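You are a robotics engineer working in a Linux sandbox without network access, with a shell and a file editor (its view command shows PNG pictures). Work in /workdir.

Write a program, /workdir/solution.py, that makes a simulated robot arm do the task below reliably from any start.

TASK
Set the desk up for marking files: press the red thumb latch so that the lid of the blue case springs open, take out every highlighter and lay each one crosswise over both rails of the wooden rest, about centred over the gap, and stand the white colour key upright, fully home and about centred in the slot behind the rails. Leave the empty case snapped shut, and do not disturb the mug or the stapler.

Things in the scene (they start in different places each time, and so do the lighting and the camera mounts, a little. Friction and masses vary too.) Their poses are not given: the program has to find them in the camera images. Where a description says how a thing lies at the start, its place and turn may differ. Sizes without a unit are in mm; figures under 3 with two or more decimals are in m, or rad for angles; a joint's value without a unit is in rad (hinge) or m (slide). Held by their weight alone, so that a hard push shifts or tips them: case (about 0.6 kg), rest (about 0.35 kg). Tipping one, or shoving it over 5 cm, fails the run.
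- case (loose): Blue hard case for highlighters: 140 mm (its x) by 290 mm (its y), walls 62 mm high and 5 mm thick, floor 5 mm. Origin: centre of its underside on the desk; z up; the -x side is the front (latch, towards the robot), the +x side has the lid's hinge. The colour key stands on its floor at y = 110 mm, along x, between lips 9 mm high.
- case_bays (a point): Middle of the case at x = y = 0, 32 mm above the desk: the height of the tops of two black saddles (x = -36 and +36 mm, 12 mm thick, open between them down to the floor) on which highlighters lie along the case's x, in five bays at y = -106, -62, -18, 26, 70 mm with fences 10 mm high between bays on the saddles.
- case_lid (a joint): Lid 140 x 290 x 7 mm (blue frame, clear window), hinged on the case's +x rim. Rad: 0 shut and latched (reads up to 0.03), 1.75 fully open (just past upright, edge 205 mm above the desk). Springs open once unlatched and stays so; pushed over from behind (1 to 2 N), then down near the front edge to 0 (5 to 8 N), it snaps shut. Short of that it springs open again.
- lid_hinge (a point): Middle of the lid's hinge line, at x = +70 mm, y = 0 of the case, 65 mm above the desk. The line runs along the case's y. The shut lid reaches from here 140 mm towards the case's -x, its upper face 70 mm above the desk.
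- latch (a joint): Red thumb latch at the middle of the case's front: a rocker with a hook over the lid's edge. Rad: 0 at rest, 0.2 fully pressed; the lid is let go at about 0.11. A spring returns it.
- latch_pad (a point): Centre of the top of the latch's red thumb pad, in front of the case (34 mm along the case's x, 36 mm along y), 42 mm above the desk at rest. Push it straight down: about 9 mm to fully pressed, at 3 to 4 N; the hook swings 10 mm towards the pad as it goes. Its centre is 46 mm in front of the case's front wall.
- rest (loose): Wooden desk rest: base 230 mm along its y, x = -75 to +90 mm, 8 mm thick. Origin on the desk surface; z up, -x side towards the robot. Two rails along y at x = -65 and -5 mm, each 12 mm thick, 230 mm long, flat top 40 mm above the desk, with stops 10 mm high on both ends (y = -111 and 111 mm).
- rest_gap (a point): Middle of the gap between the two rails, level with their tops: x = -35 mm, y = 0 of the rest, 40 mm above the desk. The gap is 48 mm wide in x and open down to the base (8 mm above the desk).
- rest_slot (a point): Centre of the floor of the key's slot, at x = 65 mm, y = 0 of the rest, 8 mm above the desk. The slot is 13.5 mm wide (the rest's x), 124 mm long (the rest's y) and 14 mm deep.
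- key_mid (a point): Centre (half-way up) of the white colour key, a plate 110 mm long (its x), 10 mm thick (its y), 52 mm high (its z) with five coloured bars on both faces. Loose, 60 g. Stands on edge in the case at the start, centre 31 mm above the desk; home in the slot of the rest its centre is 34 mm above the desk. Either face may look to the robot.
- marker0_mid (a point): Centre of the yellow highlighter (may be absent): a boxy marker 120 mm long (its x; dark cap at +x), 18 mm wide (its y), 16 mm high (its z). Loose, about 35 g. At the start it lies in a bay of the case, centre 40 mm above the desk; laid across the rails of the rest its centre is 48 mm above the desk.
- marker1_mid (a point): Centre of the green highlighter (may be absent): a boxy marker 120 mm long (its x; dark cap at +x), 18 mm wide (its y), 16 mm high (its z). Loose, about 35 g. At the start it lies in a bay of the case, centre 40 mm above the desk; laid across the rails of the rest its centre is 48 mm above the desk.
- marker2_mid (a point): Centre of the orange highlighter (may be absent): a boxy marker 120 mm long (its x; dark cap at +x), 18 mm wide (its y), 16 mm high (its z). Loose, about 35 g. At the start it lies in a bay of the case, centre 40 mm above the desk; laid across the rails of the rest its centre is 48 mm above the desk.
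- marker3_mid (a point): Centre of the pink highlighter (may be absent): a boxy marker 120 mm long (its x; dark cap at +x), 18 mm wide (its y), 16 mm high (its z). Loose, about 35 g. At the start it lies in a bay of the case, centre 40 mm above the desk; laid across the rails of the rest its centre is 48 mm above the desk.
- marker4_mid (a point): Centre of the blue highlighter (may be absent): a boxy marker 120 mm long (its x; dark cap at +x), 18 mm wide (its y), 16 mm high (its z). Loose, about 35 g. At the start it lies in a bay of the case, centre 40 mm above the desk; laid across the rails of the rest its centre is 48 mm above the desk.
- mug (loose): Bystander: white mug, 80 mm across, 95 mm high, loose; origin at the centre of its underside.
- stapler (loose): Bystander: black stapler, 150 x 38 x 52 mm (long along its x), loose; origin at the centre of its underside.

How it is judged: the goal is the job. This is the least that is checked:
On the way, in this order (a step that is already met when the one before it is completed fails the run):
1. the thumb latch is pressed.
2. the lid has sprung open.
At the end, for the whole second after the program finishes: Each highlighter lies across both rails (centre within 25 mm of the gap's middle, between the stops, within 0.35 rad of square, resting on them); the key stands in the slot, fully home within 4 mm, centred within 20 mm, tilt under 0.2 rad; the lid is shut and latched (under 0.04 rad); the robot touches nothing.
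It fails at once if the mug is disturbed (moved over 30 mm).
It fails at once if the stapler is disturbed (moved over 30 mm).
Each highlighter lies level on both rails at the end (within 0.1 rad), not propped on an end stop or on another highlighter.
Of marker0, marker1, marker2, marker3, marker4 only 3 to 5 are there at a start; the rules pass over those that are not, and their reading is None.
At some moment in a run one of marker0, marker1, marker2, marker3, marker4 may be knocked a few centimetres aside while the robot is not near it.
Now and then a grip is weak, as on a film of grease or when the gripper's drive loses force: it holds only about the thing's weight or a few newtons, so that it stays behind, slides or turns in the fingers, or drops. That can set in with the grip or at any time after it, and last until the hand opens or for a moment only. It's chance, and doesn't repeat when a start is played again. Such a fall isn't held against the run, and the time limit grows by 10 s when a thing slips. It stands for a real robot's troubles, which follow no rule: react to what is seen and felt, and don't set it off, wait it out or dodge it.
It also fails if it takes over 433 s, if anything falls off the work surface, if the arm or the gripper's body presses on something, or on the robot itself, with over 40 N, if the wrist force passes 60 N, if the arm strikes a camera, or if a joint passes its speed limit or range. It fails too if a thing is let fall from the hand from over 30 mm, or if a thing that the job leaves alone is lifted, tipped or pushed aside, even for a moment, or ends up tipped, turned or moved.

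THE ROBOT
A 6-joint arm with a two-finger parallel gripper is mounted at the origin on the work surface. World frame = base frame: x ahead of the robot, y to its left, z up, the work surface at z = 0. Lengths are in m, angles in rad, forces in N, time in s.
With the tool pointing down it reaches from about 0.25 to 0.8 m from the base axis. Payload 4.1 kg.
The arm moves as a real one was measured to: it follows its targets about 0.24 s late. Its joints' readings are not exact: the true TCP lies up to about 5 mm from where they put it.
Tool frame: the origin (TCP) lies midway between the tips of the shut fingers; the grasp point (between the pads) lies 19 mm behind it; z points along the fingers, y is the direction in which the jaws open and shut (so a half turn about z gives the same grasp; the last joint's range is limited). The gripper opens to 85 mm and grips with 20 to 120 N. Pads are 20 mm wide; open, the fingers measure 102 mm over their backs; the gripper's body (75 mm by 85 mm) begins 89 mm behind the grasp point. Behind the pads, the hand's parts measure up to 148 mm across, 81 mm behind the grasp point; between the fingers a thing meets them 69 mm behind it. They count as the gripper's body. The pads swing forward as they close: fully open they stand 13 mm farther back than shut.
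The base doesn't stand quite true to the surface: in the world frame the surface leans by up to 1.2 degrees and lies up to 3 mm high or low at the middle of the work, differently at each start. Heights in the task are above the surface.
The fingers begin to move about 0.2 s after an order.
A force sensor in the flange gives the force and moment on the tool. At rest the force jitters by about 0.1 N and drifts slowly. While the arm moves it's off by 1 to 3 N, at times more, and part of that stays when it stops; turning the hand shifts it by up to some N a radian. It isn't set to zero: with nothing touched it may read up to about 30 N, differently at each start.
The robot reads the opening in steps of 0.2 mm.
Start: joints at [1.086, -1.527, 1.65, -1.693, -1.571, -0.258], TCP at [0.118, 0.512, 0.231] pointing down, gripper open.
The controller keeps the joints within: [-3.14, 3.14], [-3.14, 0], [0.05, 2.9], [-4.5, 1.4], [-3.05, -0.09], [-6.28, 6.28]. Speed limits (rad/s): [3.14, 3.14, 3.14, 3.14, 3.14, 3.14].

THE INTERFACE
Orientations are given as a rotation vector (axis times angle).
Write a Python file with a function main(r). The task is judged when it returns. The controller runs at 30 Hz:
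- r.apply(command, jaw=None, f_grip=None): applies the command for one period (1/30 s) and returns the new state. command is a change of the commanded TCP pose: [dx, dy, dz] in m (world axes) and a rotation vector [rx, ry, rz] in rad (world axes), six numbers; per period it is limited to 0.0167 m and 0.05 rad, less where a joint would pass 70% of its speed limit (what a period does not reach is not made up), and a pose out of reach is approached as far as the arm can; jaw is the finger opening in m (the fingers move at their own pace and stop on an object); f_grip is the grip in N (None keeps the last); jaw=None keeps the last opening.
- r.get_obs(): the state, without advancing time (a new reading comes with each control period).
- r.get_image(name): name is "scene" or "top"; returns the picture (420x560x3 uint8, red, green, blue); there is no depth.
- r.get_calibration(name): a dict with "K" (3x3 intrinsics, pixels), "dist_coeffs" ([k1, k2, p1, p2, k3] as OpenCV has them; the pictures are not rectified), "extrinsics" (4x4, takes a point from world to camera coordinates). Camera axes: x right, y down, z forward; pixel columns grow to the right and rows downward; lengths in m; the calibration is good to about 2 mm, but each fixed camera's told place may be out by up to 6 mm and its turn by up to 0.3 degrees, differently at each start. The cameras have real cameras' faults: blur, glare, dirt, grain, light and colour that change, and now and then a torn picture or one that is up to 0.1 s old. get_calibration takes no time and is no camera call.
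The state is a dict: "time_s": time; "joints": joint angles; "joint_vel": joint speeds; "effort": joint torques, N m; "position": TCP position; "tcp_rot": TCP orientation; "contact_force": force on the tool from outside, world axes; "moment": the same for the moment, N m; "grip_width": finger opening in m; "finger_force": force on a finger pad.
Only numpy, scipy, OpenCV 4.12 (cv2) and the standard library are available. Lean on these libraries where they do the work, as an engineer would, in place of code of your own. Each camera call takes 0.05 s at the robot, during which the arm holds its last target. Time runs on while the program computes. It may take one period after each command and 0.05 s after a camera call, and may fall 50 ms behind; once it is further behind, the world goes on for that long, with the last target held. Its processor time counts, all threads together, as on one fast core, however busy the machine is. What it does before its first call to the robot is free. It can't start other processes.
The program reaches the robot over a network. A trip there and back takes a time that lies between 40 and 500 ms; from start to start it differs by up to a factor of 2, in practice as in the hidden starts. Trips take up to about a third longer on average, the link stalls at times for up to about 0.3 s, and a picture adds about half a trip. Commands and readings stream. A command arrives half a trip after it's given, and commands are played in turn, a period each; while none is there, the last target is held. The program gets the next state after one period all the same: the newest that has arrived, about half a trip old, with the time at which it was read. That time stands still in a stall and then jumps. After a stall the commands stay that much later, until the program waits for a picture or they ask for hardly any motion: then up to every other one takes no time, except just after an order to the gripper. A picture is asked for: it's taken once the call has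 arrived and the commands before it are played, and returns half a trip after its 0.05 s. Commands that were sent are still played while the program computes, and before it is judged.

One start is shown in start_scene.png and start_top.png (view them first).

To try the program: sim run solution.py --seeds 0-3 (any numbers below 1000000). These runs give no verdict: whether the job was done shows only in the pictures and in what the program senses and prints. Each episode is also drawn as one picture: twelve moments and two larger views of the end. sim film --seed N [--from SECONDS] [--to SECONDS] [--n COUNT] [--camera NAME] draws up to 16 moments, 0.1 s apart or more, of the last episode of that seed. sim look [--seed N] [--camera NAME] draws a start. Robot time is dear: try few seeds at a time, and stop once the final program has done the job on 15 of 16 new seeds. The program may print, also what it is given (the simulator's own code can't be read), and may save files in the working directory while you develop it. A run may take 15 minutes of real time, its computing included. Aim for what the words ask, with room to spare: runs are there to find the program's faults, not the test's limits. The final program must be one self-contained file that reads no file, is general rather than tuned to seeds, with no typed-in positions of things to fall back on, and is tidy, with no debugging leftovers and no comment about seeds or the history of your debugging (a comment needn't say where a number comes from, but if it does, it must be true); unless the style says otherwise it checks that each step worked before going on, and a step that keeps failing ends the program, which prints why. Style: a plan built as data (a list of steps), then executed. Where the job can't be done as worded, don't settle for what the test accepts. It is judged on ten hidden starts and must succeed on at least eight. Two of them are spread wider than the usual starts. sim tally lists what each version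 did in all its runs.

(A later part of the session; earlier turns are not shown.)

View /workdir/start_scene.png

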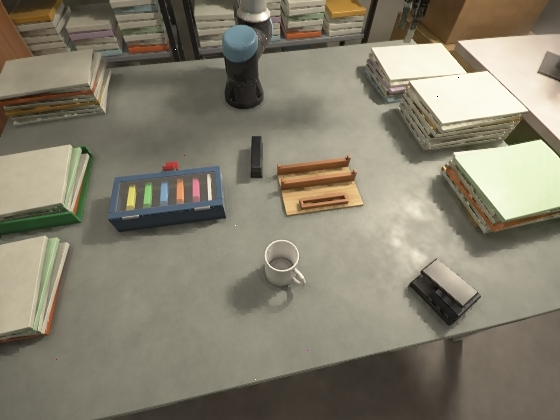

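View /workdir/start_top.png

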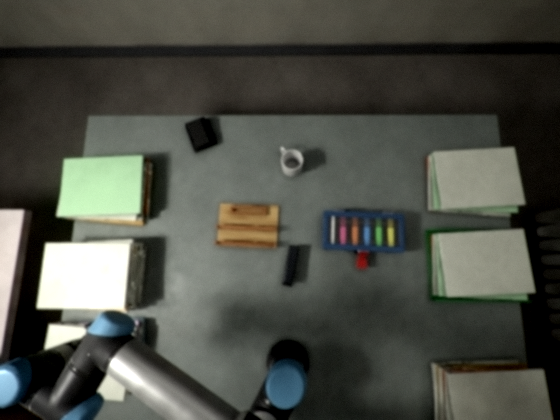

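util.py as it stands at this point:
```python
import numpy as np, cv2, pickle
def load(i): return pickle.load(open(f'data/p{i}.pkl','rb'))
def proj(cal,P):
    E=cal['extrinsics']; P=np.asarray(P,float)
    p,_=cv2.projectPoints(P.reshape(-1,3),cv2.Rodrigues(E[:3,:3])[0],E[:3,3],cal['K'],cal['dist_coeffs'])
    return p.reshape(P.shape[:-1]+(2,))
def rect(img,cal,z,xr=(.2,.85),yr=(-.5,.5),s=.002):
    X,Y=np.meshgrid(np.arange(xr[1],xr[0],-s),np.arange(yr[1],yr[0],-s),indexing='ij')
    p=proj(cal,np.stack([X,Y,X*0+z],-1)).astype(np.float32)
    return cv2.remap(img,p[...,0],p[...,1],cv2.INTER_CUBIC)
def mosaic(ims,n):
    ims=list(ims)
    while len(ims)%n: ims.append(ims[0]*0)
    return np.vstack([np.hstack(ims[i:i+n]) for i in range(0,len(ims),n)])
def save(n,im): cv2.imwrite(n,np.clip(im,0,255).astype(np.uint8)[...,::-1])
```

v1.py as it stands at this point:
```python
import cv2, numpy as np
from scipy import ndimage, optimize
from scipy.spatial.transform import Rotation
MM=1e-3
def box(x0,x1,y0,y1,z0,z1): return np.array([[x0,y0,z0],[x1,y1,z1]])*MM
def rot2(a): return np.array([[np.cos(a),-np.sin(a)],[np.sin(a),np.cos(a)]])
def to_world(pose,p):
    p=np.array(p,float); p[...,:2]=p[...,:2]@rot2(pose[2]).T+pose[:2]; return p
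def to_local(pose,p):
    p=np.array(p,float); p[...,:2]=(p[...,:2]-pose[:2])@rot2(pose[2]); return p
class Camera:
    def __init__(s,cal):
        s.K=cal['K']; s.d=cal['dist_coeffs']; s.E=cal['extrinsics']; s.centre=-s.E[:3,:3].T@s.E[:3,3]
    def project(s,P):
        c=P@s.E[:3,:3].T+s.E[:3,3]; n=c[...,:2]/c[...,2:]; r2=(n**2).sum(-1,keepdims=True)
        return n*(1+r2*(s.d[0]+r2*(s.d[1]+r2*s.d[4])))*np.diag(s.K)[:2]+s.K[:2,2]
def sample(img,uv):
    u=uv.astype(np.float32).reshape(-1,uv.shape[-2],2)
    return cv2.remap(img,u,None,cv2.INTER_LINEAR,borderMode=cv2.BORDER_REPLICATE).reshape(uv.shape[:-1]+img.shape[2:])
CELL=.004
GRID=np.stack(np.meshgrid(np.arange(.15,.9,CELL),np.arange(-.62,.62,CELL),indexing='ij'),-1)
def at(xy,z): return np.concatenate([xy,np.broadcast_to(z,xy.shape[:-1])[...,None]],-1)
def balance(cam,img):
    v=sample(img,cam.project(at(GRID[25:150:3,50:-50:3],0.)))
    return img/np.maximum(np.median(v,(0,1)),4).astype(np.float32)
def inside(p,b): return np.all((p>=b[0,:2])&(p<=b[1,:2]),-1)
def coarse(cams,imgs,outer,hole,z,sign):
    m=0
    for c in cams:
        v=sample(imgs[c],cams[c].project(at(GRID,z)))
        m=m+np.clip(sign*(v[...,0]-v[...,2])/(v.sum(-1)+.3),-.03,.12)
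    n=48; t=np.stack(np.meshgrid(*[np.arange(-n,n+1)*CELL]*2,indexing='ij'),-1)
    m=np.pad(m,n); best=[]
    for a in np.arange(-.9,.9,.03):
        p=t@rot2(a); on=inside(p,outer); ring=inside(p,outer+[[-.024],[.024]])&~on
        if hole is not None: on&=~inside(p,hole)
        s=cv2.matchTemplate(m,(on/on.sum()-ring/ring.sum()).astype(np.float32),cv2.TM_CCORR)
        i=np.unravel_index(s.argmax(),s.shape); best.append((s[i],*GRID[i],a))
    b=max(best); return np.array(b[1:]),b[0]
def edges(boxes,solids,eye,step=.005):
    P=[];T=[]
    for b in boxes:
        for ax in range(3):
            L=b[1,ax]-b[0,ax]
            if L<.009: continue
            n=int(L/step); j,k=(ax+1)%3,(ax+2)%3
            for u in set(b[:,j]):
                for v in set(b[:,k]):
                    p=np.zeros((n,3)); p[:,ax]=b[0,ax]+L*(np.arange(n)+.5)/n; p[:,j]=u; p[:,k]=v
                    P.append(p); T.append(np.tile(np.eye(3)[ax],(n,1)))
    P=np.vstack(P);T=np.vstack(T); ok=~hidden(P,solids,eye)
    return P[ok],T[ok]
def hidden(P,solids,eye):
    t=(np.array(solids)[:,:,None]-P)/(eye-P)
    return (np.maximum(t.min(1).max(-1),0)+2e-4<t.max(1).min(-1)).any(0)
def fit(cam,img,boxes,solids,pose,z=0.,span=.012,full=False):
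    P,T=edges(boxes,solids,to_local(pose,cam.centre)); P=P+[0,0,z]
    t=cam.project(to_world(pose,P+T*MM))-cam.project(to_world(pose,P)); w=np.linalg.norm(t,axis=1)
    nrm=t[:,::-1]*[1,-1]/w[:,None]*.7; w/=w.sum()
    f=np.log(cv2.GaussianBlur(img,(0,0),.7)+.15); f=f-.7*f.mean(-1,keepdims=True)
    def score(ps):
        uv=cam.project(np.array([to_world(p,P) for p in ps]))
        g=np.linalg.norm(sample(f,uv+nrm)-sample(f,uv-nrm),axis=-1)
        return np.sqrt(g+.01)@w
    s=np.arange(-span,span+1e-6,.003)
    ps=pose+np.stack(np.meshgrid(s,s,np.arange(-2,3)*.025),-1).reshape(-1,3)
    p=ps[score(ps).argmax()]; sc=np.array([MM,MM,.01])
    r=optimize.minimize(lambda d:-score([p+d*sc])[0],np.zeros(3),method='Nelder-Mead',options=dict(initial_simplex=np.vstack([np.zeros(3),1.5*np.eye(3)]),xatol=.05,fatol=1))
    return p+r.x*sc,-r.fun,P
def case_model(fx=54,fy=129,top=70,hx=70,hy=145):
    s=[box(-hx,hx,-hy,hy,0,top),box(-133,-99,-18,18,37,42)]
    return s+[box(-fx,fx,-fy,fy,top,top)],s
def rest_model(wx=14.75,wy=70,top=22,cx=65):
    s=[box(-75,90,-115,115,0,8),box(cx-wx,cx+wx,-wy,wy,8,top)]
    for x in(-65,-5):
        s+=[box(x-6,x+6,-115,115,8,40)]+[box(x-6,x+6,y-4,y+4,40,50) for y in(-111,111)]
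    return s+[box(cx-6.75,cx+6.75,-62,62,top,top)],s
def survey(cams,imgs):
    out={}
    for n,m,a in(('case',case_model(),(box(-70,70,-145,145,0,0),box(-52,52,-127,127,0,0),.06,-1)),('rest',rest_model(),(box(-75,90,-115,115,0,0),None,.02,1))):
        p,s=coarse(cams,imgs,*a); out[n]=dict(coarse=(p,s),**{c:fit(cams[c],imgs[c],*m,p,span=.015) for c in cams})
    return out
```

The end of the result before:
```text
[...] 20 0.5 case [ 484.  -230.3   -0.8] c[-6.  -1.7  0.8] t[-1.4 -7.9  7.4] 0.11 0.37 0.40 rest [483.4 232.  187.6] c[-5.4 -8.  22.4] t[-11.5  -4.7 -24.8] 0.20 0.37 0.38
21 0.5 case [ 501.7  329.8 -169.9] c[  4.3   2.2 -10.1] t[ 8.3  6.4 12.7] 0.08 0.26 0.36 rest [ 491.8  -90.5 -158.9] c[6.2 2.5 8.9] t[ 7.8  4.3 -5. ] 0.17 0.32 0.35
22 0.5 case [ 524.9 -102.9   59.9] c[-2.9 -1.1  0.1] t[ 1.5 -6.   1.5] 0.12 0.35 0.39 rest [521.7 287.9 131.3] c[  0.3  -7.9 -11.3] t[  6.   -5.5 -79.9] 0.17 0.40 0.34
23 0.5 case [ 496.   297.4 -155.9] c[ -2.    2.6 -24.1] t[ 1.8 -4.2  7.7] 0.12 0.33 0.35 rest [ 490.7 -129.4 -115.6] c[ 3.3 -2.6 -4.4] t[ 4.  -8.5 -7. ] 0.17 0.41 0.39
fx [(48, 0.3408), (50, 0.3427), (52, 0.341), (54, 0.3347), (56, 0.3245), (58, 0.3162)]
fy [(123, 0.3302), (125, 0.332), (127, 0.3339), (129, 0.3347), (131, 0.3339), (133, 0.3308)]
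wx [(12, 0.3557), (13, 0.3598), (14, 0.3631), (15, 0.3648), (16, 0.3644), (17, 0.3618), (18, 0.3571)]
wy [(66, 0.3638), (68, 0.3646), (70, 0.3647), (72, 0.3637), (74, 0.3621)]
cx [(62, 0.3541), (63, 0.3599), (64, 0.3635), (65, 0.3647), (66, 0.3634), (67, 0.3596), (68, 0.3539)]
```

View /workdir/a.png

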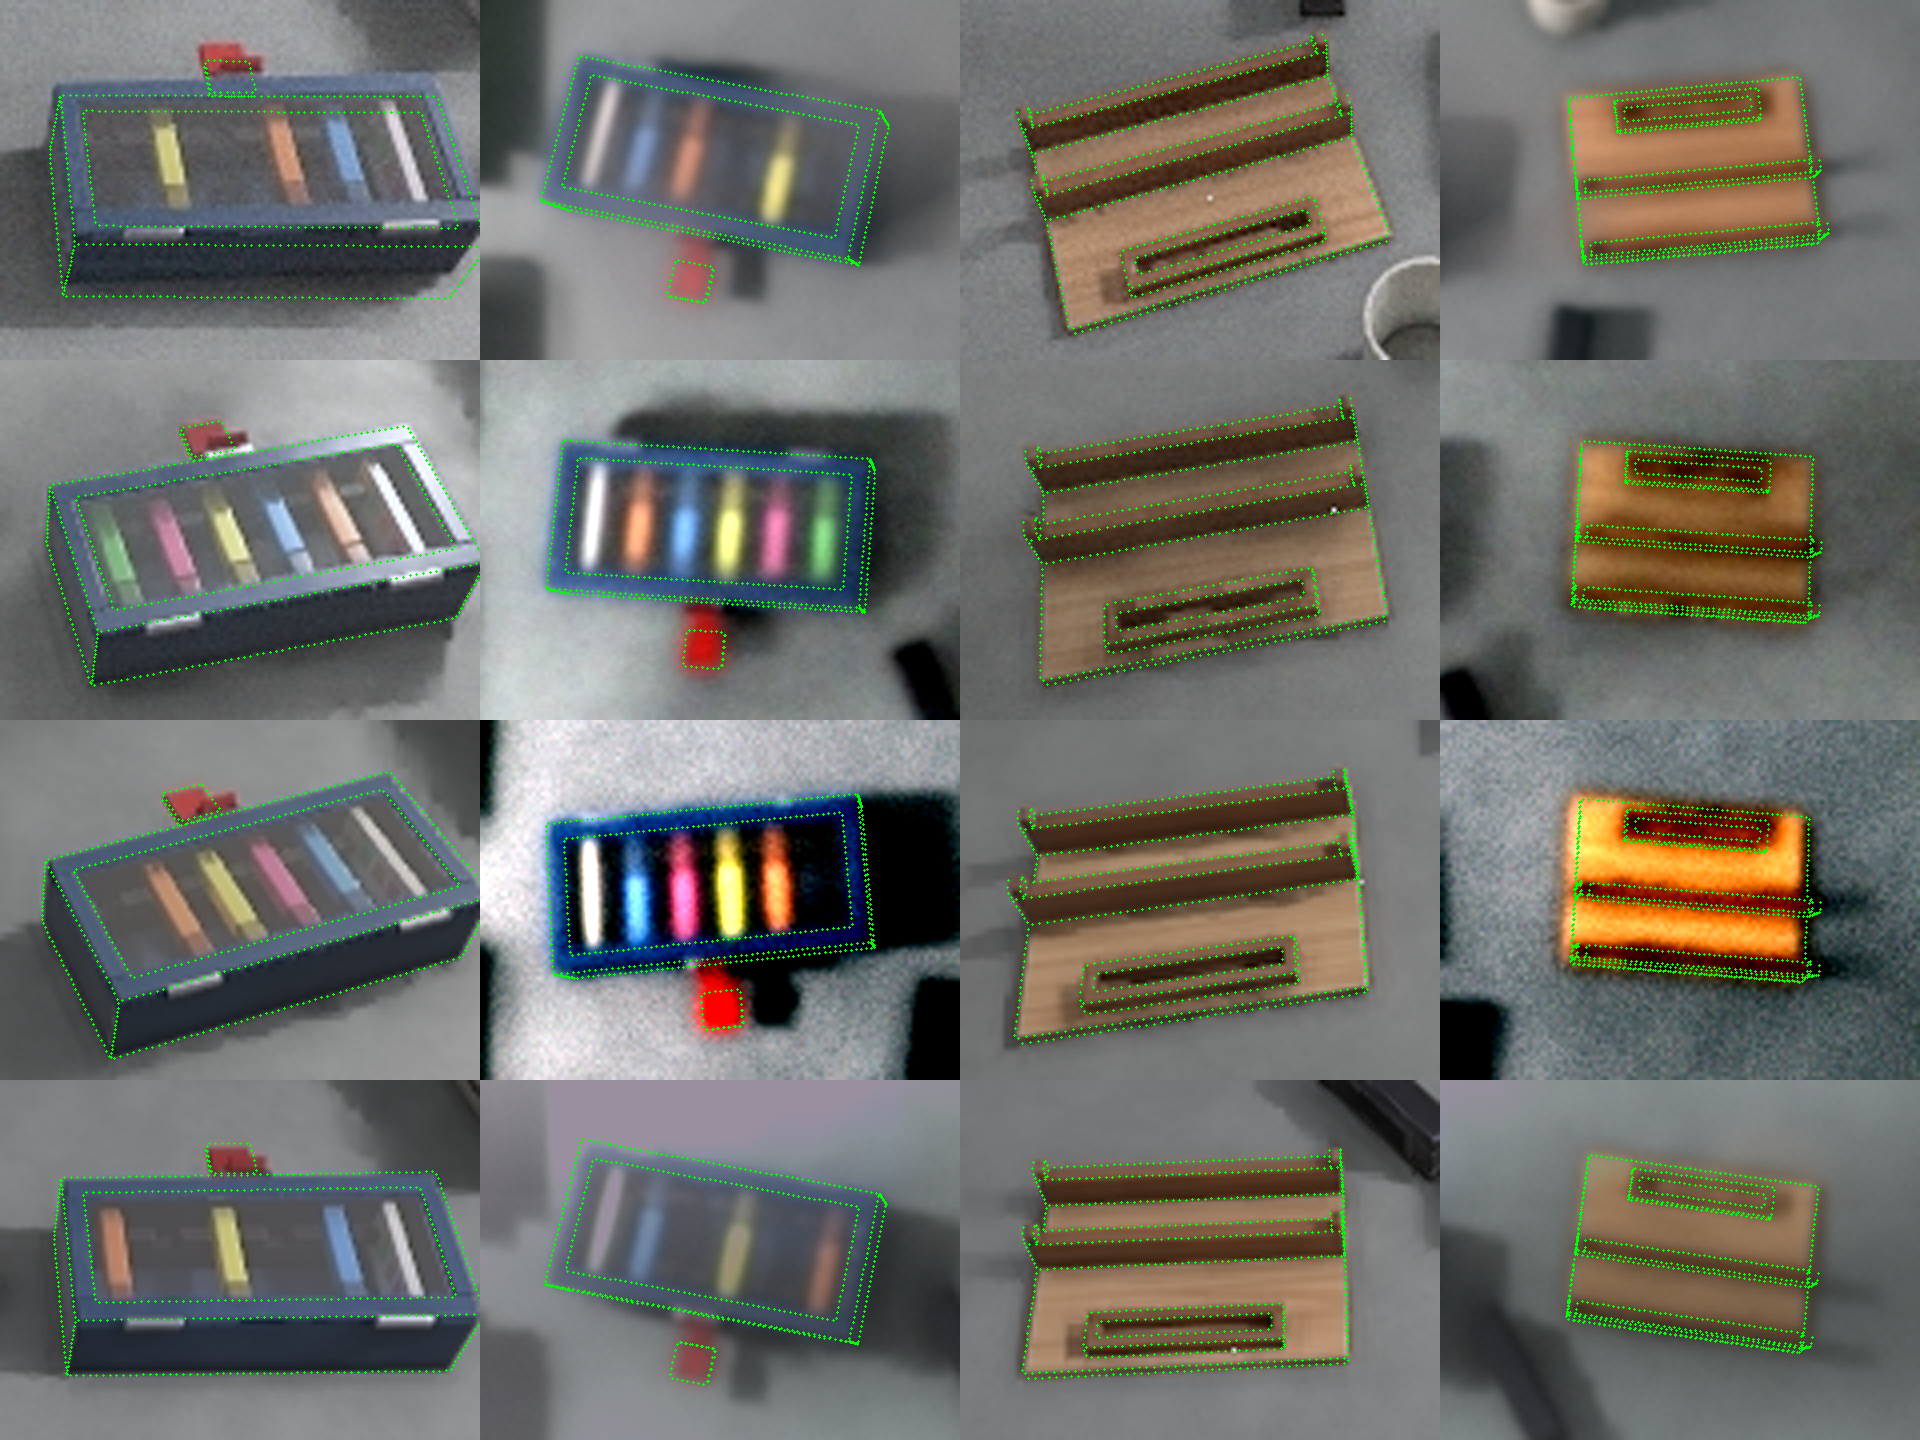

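```bash
cd /workdir; sed -e 's/span=.015/span=.024/; s/fx=54,fy=129/fx=52,fy=127/' v1.py > e1.py; cat >> e1.py <<'E'
import pickle
class Arm:
    def __init__(s,r):
        s.r=r; s.o=r.get_obs(); s.p=s.o['position'].copy(); s.R=Rotation.from_rotvec(s.o['tcp_rot']); s.log=[]; s.tag=''
    def step(s,p=None,R=None,jaw=None,f=None):
        p=s.p if p is None else p; R=s.R if R is None else R
        s.o=s.r.apply(np.r_[p-s.p,(R*s.R.inv()).as_rotvec()],jaw,f); s.p=np.array(p); s.R=R; s.log.append((s.tag,s.p,s.o))
    def wait(s,t):
        for i in range(int(t*30)): s.step()
    def move(s,p,yaw=None,v=.35):
        R=s.R if yaw is None else Rotation.from_euler('xz',[np.pi,yaw]); w=(R*s.R.inv()).as_rotvec(); p0,R0=s.p,s.R
        n=int(30*1.5*max(np.linalg.norm(p-p0)/v,np.linalg.norm(w)/1.2,.3))
        for i in range(1,n+1):
            u=i/n;u=u*u*(3-2*u); s.step(p0+u*(p-p0),Rotation.from_rotvec(w*u)*R0)
    def touch(s,d,f,v=.004):
        s.wait(1); f0=s.o['contact_force'][2]
        for i in range(int(d/v*30)):
            s.step(s.p-[0,0,v/30])
            if s.o['contact_force'][2]-f0>f: return s.o['position'][2]
def main(r):
    a=Arm(r); cams={c:Camera(r.get_calibration(c)) for c in('scene','top')}; pics=[]
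    def snap(): pics.append({c:r.get_image(c) for c in cams}); return pics[-1]
    im=snap(); o=survey(cams,{c:balance(cams[c],im[c].astype(np.float32)) for c in cams})
    case,rest=[(o[n]['scene'][0]+o[n]['top'][0])/2 for n in('case','rest')]
    C=lambda *p:to_world(case,np.array(p)*MM); Rr=lambda *p:to_world(rest,np.array(p)*MM)
    a.tag='go'; a.step(jaw=0,f=40); a.move(Rr(-5,0,150),rest[2]+np.pi/2); a.move(Rr(-5,0,56)); a.tag='rail'; z=a.touch(.03,4); a.wait(.7); zr=z*1e3-40; print('rest',zr)
    a.tag='go';a.move(Rr(-5,0,70)); a.step(jaw=.062); a.move(Rr(65,0,70)); a.wait(.5); a.move(Rr(65,0,zr+8),v=.05); a.wait(1); snap(); a.tag='squeeze'; a.step(jaw=0.,f=40); a.wait(2); snap(); a.step(jaw=.06); a.wait(1.2)
    a.tag='go'; a.move(Rr(65,0,130)); a.step(jaw=0); a.move(C(-55,40,130),case[2]); a.move(C(-55,40,86)); a.tag='lid'; z=a.touch(.03,4); a.wait(.7); zc=z*1e3-70; print('case',zc)
    a.tag='go'; a.move(C(-55,40,100)); a.move(C(-116,0,100)); a.move(C(-116,0,48+zc)); a.tag='latch'; a.touch(.0145,6); a.wait(1.5); snap()
    a.tag='go'; a.move(C(-116,0,120)); a.tag='jaw';a.step(jaw=.035); a.wait(1.2); a.tag='go'; a.move(C(0,-18,120)); a.move(C(0,-18,70));a.tag='desc'; a.touch(.044-zc*MM,5,.02); a.wait(.7); snap(); a.tag='grip'; a.step(jaw=0); a.wait(1.5); a.tag='lift'; a.move(C(0,-18,120),v=.1); a.wait(1.5); snap()
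    a.tag='go'; a.move(C(-30,-18,120)); a.move(Rr(-35,0,120),rest[2]); a.move(Rr(-35,0,zr+45)); a.tag='place'; a.touch(.015,3,.005); a.wait(.7); a.step(jaw=.035); a.wait(1); a.tag='go'; a.move(Rr(-35,0,240)); a.move(np.array([.118,.512,.24])); a.wait(1); snap()
    pickle.dump((a.log,pics),open('e1.pkl','wb'))
E
sim run e1.py --seeds 13; python3 -c "
import pickle,numpy as np
from util import *
np.set_printoptions(precision=1,suppress=True,linewidth=200)
L,p=pickle.load(open('e1.pkl','rb'))
for i,(t,c,o) in enumerate(L):
  end=L[min(i+45,len(L)-1)][0]!=t
  if (t=='go' and i%60==0) or (t!='go' and i%(5 if end or t=='squeeze' else 15)==0): print(t,'%.2f'%o['time_s'],'z%.2f'%(o['position'][2]*1e3),(o['position']-c)*1e3,o['contact_force']-L[0][2]['contact_force'],'%.1f %.1f'%(o['grip_width']*1e3,o['finger_force']))
save('a.png',mosaic([cv2.resize(q['scene'][60:260,110:430],None,fx=2.5,fy=2.5,interpolation=cv2.INTER_CUBIC) for q in p[1:]],2))
"
```

View /workdir/a.png

```text
seed 13: ran (63.71 s, 0.78 s of it while the program computed)
  peaks (forces smoothed over 0.04 s; joint_speed as a share of its limit): {'wrist_N': 38.01, 'joint_speed': 0.25}
  printed:
    rest 1.9103700729610722
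    case 0.4091512959503376
seed 13 drawn, picture: /workdir/pics/film_25_13.png
1 run
go 1.62 z231.14 [ 0. -0. -0.] [0. 0. 0.] 85.5 0.0
go 3.63 z169.43 [-97.   53.2  18.5] [ 1.4  1.  -0.4] 0.0 0.0
rail 4.62 z79.08 [ 0.4  0.3 23.1] [ 0.5 -0.3 -0.9] 0.0 0.0
rail 5.13 z56.36 [0.  0.  0.4] [0.8 0.4 0.9] 0.0 0.0
rail 5.62 z55.96 [0.  0.  1.7] [0.4 0.5 1.1] 0.0 0.0
rail 6.13 z54.35 [0.  0.  2.1] [0.5 1.2 0.8] 0.0 0.0
rail 6.61 z52.47 [ 0.  -0.   2.2] [0.8 0.8 0.9] 0.0 0.0
rail 7.11 z50.51 [ 0.  -0.   2.2] [1.2 0.3 0.9] 0.0 0.0
rail 7.60 z48.87 [0.  0.  2.6] [1.1 0.1 1.2] 0.0 0.0
rail 8.13 z46.75 [0.  0.  2.5] [0.6 0.4 1.1] 0.0 0.0
rail 8.64 z44.72 [0.  0.  2.5] [1.2 0.5 0.8] 0.0 0.0
rail 8.79 z44.15 [0.  0.  2.5] [1.  0.  1.1] 0.0 0.0
rail 8.97 z43.39 [0.  0.  2.5] [1.  0.3 0.8] 0.0 0.0
rail 9.13 z42.77 [0.  0.  2.5] [0.8 0.4 1. ] 0.0 0.0
rail 9.31 z42.07 [0.  0.  2.5] [0.3 0.1 0.5] 0.0 0.0
rail 9.47 z41.85 [0.2 0.  2.7] [-2.1 -0.9  8.5] 0.0 4.1
rail 9.61 z41.74 [0.4 0.1 2.5] [-3.3 -1.2 14.3] 0.0 6.9
rail 9.78 z41.65 [0.7 0.2 2.5] [-4.8 -1.9 21.8] 0.0 10.4
rail 9.97 z41.53 [1.  0.3 2.3] [-5.9 -2.1 27.3] 0.0 13.2
go 11.62 z69.94 [-3.7  0.8  0.9] [ 0.4  0.3 -0.2] 62.0 0.0
go 13.51 z16.07 [ 0.  -0.   6.2] [ 0.6 -0.2  0.9] 62.0 0.0
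squeeze 15.30 z9.91 [ 0. -0.  0.] [0.6 0.8 0.6] 62.0 0.0
squeeze 15.50 z9.92 [0. 0. 0.] [0.6 0.5 0.6] 62.0 0.0
squeeze 15.68 z9.92 [ 0. -0.  0.] [0.4 0.6 0.4] 57.3 0.0
squeeze 15.82 z9.89 [-0. -0. -0.] [0.6 0.5 0.6] 36.1 0.0
squeeze 16.01 z10.35 [0.2 0.1 0.4] [0.1 0.7 4.6] 27.5 42.1
squeeze 16.18 z10.35 [0.2 0.2 0.4] [0.2 0.8 4.8] 27.5 42.1
squeeze 16.33 z10.35 [0.2 0.1 0.4] [0.3 0.8 4.7] 27.5 42.1
squeeze 16.51 z10.34 [0.2 0.1 0.4] [0.1 1.  4.9] 27.5 42.1
squeeze 16.67 z10.35 [0.2 0.1 0.4] [0.3 0.8 4.9] 27.5 42.1
squeeze 16.81 z10.35 [0.2 0.1 0.4] [0.2 0.8 4.7] 27.5 42.1
squeeze 16.99 z10.31 [0.2 0.1 0.4] [0.4 0.9 4.8] 27.5 42.1
squeeze 17.17 z10.33 [0.2 0.1 0.4] [0.3 0.9 5. ] 27.5 42.1
squeeze 18.30 z10.33 [0.2 0.1 0.4] [0.3 0.7 4.8] 27.5 42.1
squeeze 18.44 z10.36 [0.2 0.1 0.5] [0.1 1.  4.8] 27.5 42.1
squeeze 18.64 z10.31 [0.2 0.1 0.4] [1.5 0.7 0.6] 29.1 22.9
squeeze 18.79 z9.93 [ 0. -0.  0.] [ 0.6 -0.1  0.4] 51.0 0.0
squeeze 18.92 z9.92 [0. 0. 0.] [0.7 0.1 0.2] 59.9 0.0
squeeze 19.11 z9.90 [-0.  0. -0.] [0.6 0.  0.4] 59.9 0.0
squeeze 19.29 z9.92 [ 0. -0.  0.] [ 0.6 -0.1  0.4] 59.9 0.0
go 19.47 z9.91 [ 0.  -0.  -5.8] [0.6 0.1 0.2] 59.9 0.0
go 21.43 z130.62 [ 61.1 143.5   0.6] [1.4 0.9 0.4] 0.0 0.0
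lid 22.45 z128.69 [ 2.2  4.7 42.7] [3.  3.  1.1] 0.0 0.0
lid 22.94 z90.00 [0.1 0.1 4. ] [3.5 2.9 0.2] 0.0 0.0
lid 23.46 z86.06 [0.  0.  1.1] [3.2 2.7 0.5] 0.0 0.0
lid 23.98 z84.90 [ 0. -0.  2.] [2.7 2.5 0.2] 0.0 0.0
lid 24.47 z83.53 [0.  0.  2.6] [2.9 2.3 0.3] 0.0 0.0
lid 24.97 z81.57 [ 0.  -0.   2.6] [ 3.1  3.2 -0. ] 0.0 0.0
lid 25.40 z79.81 [-0.   0.   2.9] [3.1 2.8 1. ] 0.0 0.0
lid 25.97 z77.55 [0.  0.  2.6] [3.7 3.1 1.1] 0.0 0.0
lid 26.41 z75.81 [0.  0.  2.9] [3.3 3.3 1. ] 0.0 0.0
lid 26.89 z73.86 [0.  0.  2.9] [3.1 3.2 0.8] 0.0 0.0
lid 27.11 z73.00 [-0.   0.   2.7] [3.2 3.5 1.3] 0.0 0.0
lid 27.27 z72.33 [0.  0.  2.7] [3.9 2.9 1. ] 0.0 0.0
lid 27.44 z71.70 [ 0.  -0.   2.8] [3.7 2.8 1.9] 0.0 0.3
lid 27.61 z71.00 [-0.   0.   2.7] [3.2 3.4 1.9] 0.0 0.3
lid 27.80 z70.33 [-0.   0.   2.6] [0.9 4.4 8.1] 0.0 3.3
lid 27.97 z70.13 [ 0.2 -0.1  2.4] [-1.5  6.  16.9] 0.0 7.7
lid 28.12 z69.94 [ 0.5 -0.2  2.2] [-3.5  6.6 25.1] 0.0 11.7
lid 28.29 z69.77 [ 0.8 -0.4  2. ] [-5.7  7.6 33.1] 0.0 15.7
lid 28.46 z69.69 [ 0.9 -0.4  2. ] [-6.7  7.8 36.4] 0.0 17.5
go 29.46 z97.60 [58.7 30.8  9.2] [5.  4.6 0.1] 0.0 0.0
latch 29.93 z92.84 [ 4.9  1.9 44.4] [2.7 2.9 1.8] 0.0 0.0
latch 30.47 z49.88 [0.  0.  1.5] [3.6 2.4 0.2] 0.0 0.0
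latch 30.97 z48.45 [ 0.  -0.   0.8] [3.5 2.4 0.5] 0.0 0.0
latch 31.45 z47.71 [ 0.  -0.   2.1] [3.7 2.  0.6] 0.0 0.0
latch 31.92 z45.85 [-0.   0.   2.2] [3.8 2.7 1.1] 0.0 0.0
latch 32.46 z43.71 [0.  0.  2.1] [4.1 2.9 0.9] 0.0 0.0
latch 32.97 z41.71 [-0.1 -0.   2.1] [0.6 3.3 5.1] 0.0 1.9
latch 33.45 z39.81 [-0.1 -0.1  2.2] [0.4 2.9 4.7] 0.0 2.0
latch 33.95 z37.82 [-0.1 -0.1  2.2] [0.4 3.6 5.7] -0.0 2.4
latch 34.46 z35.82 [-0.1 -0.1  1.8] [-0.5  3.7  5.8] -0.0 2.8
latch 34.61 z35.42 [ 0.  -0.2  1.4] [-1.9  4.4 12.1] -0.0 6.0
latch 34.80 z35.04 [ 0.3 -0.4  1. ] [-3.4  5.6 18.4] -0.0 9.5
latch 34.95 z34.94 [ 0.4 -0.5  0.9] [-3.7  6.1 20.2] -0.0 10.4
latch 35.12 z34.88 [ 0.4 -0.5  0.9] [-3.5  6.2 20.6] -0.0 10.7
latch 35.27 z34.87 [ 0.4 -0.5  0.9] [-3.8  6.3 20.9] -0.0 10.8
latch 35.47 z34.89 [ 0.4 -0.5  0.9] [-3.6  6.1 20.9] -0.0 10.8
latch 35.62 z34.88 [ 0.4 -0.5  0.9] [-3.7  6.2 20.8] -0.0 10.8
latch 35.77 z34.87 [ 0.4 -0.5  0.9] [-3.4  6.1 20.9] -0.0 10.8
jaw 37.35 z47.20 [  0.1  -0.1 -72.8] [ 3.2  2.3 -1.3] 0.0 0.0
jaw 37.52 z80.21 [  0.8  -0.6 -39.8] [ 3.7  3.  -0.2] 0.0 0.0
jaw 37.67 z105.28 [  0.9  -0.7 -14.7] [3.4 2.3 0.3] 0.0 0.0
jaw 37.83 z115.40 [ 0.4 -0.3 -4.6] [2.4 2.3 0. ] 14.7 0.0
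jaw 38.02 z119.03 [ 0.1 -0.1 -1. ] [ 3.7  3.  -0.2] 35.0 0.0
jaw 38.21 z119.81 [ 0.   0.  -0.2] [ 3.5  2.8 -0.6] 35.0 0.0
jaw 38.33 z119.93 [ 0.  -0.  -0.1] [ 3.5  2.7 -1. ] 35.0 0.0
desc 39.81 z81.42 [-0.4  0.1 11.4] [3.1 3.6 0.3] 35.0 0.0
desc 40.38 z70.14 [-0.   0.   0.1] [4.  2.5 0.8] 35.0 0.0
desc 40.88 z69.14 [ 0.  -0.   9.1] [3.4 3.1 0.9] 35.0 0.0
desc 41.33 z61.09 [ 0.   0.  11.1] [2.8 1.9 0.8] 35.0 0.0
desc 41.88 z50.73 [ 0.  -0.  10.7] [3.5 3.5 0.7] 35.0 0.0
desc 42.04 z47.60 [ 0.   0.  10.9] [4.3 3.3 0.7] 35.0 0.0
desc 42.20 z44.45 [ 0.   0.  11.1] [4.2 3.6 0.9] 35.0 0.0
desc 42.34 z41.62 [ 0.  -0.  11.6] [3.3 2.6 0.9] 35.0 0.0
desc 42.52 z38.11 [ 0.   0.  11.4] [3.6 2.4 0.1] 35.0 0.0
desc 42.67 z34.96 [0.  0.  8.3] [3.4 3.  1.3] 35.0 0.0
desc 42.88 z30.95 [0.  0.  4.3] [3.5 2.8 1. ] 35.0 0.0
desc 43.04 z28.15 [-0.   0.   1.5] [3.8 2.7 0.6] 35.0 0.0
desc 43.21 z27.06 [-0.   0.   0.4] [3.8 2.8 0.3] 35.0 0.0
grip 44.26 z26.71 [0. 0. 0.] [3.6 2.9 0. ] 35.0 0.0
grip 44.42 z26.67 [0. 0. 0.] [3.7 2.7 0. ] 35.0 0.0
grip 44.59 z26.68 [ 0. -0.  0.] [ 3.6  2.8 -0. ] 35.0 0.0
grip 44.74 z26.76 [ 0.1 -0.   0.1] [1.3 3.6 9.8] 15.8 35.2
grip 44.94 z26.93 [ 0.2 -0.1  0.3] [3.  3.  3.5] 15.4 41.4
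grip 45.07 z26.95 [ 0.2 -0.1  0.3] [3.2 3.2 3.6] 15.4 41.4
grip 45.23 z26.92 [ 0.2 -0.1  0.3] [3.2 3.  3.8] 15.4 41.4
grip 45.42 z26.93 [ 0.2 -0.1  0.3] [3.1 3.  3.7] 15.4 41.4
grip 45.58 z26.92 [ 0.2 -0.1  0.3] [3.2 2.9 3.5] 15.4 41.4
lift 45.75 z26.93 [ 0.2 -0.1 -1.1] [3.3 2.9 3.5] 15.4 41.4
lift 46.25 z28.56 [ -0.    0.  -34.8] [ 4.3  2.6 -0.4] 15.4 41.1
lift 46.75 z59.56 [  0.1  -0.  -49.4] [ 4.3  2.2 -0.6] 15.4 41.1
lift 47.08 z90.23 [  0.2  -0.1 -29.8] [ 3.6  1.5 -1.3] 15.4 41.1
lift 47.23 z103.30 [  0.2  -0.1 -16.7] [ 3.2  2.9 -0.5] 15.4 41.1
lift 47.42 z113.98 [ 0.1 -0.  -6. ] [ 3.7  2.5 -0.3] 15.4 41.1
lift 47.61 z118.56 [ 0.   0.  -1.4] [ 3.7  2.6 -0.6] 15.4 41.1
lift 47.75 z119.51 [-0.   0.  -0.5] [ 3.7  1.9 -0.3] 15.4 41.1
lift 47.93 z119.90 [ 0.   0.  -0.1] [ 3.2  2.  -0. ] 15.4 41.1
lift 48.10 z119.95 [-0. -0. -0.] [3.3 1.8 0.1] 15.4 41.1
lift 48.26 z119.98 [-0.  0. -0.] [ 3.3  1.7 -0.1] 15.4 41.1
lift 48.42 z119.96 [-0.  0. -0.] [ 3.5  1.9 -0.2] 15.4 41.1
go 50.21 z119.96 [ 15.1 -25.3  -0. ] [ 3.5  3.2 -0.8] 15.4 41.1
go 52.20 z120.17 [ -1.7 -33.8  63.4] [ 3.3  1.9 -0.1] 15.4 41.1
place 52.69 z84.32 [ 0.6 -0.7 37.4] [5.1 2.8 0.1] 15.4 41.1
place 53.19 z47.71 [-0.  -0.   0.8] [ 3.2  2.9 -0.2] 15.4 41.1
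place 53.70 z46.84 [-0.  -0.   1.9] [3.5 3.2 0.6] 15.4 41.1
place 54.21 z44.84 [-0.  -0.   2.4] [ 3.4  3.1 -0.1] 15.4 41.1
place 54.68 z42.61 [-0.   0.   2.7] [3.5 3.2 0. ] 15.4 41.1
place 55.20 z40.08 [-0.  -0.   2.7] [ 3.9  2.5 -0.3] 15.4 41.1
place 55.63 z37.95 [-0. -0.  3.] [ 4.4  2.5 -0. ] 15.4 41.1
place 56.20 z37.01 [1.  0.4 2.6] [-2.6  1.3 27.6] 15.4 43.8
place 56.34 z36.93 [1.1 0.5 2.5] [-4.4  0.6 32.1] 15.4 44.2
place 56.48 z36.94 [1.2 0.5 2.5] [-5.5  0.4 33.6] 15.4 44.4
place 56.66 z36.93 [1.2 0.5 2.5] [-5.3  0.3 34.1] 15.4 44.4
place 56.88 z36.91 [1.2 0.5 2.5] [-5.5  0.3 34.4] 15.4 44.4
place 57.02 z36.42 [1.  0.5 2. ] [4.  2.6 0.3] 20.3 0.0
place 57.17 z34.49 [0.  0.  0.1] [4.2 2.9 1.1] 35.0 0.0
place 57.33 z34.43 [0. 0. 0.] [4.2 2.9 1.2] 35.0 0.0
place 57.51 z34.40 [-0.  0. -0.] [4.3 3.  1. ] 35.0 0.0
go 58.18 z54.82 [   0.    -0.  -157.4] [ 4.8  2.8 -0.5] 35.0 0.0
go 60.17 z240.08 [122.8 -65.4   0.1] [ 4.6  3.1 -0.5] 35.0 0.0
```

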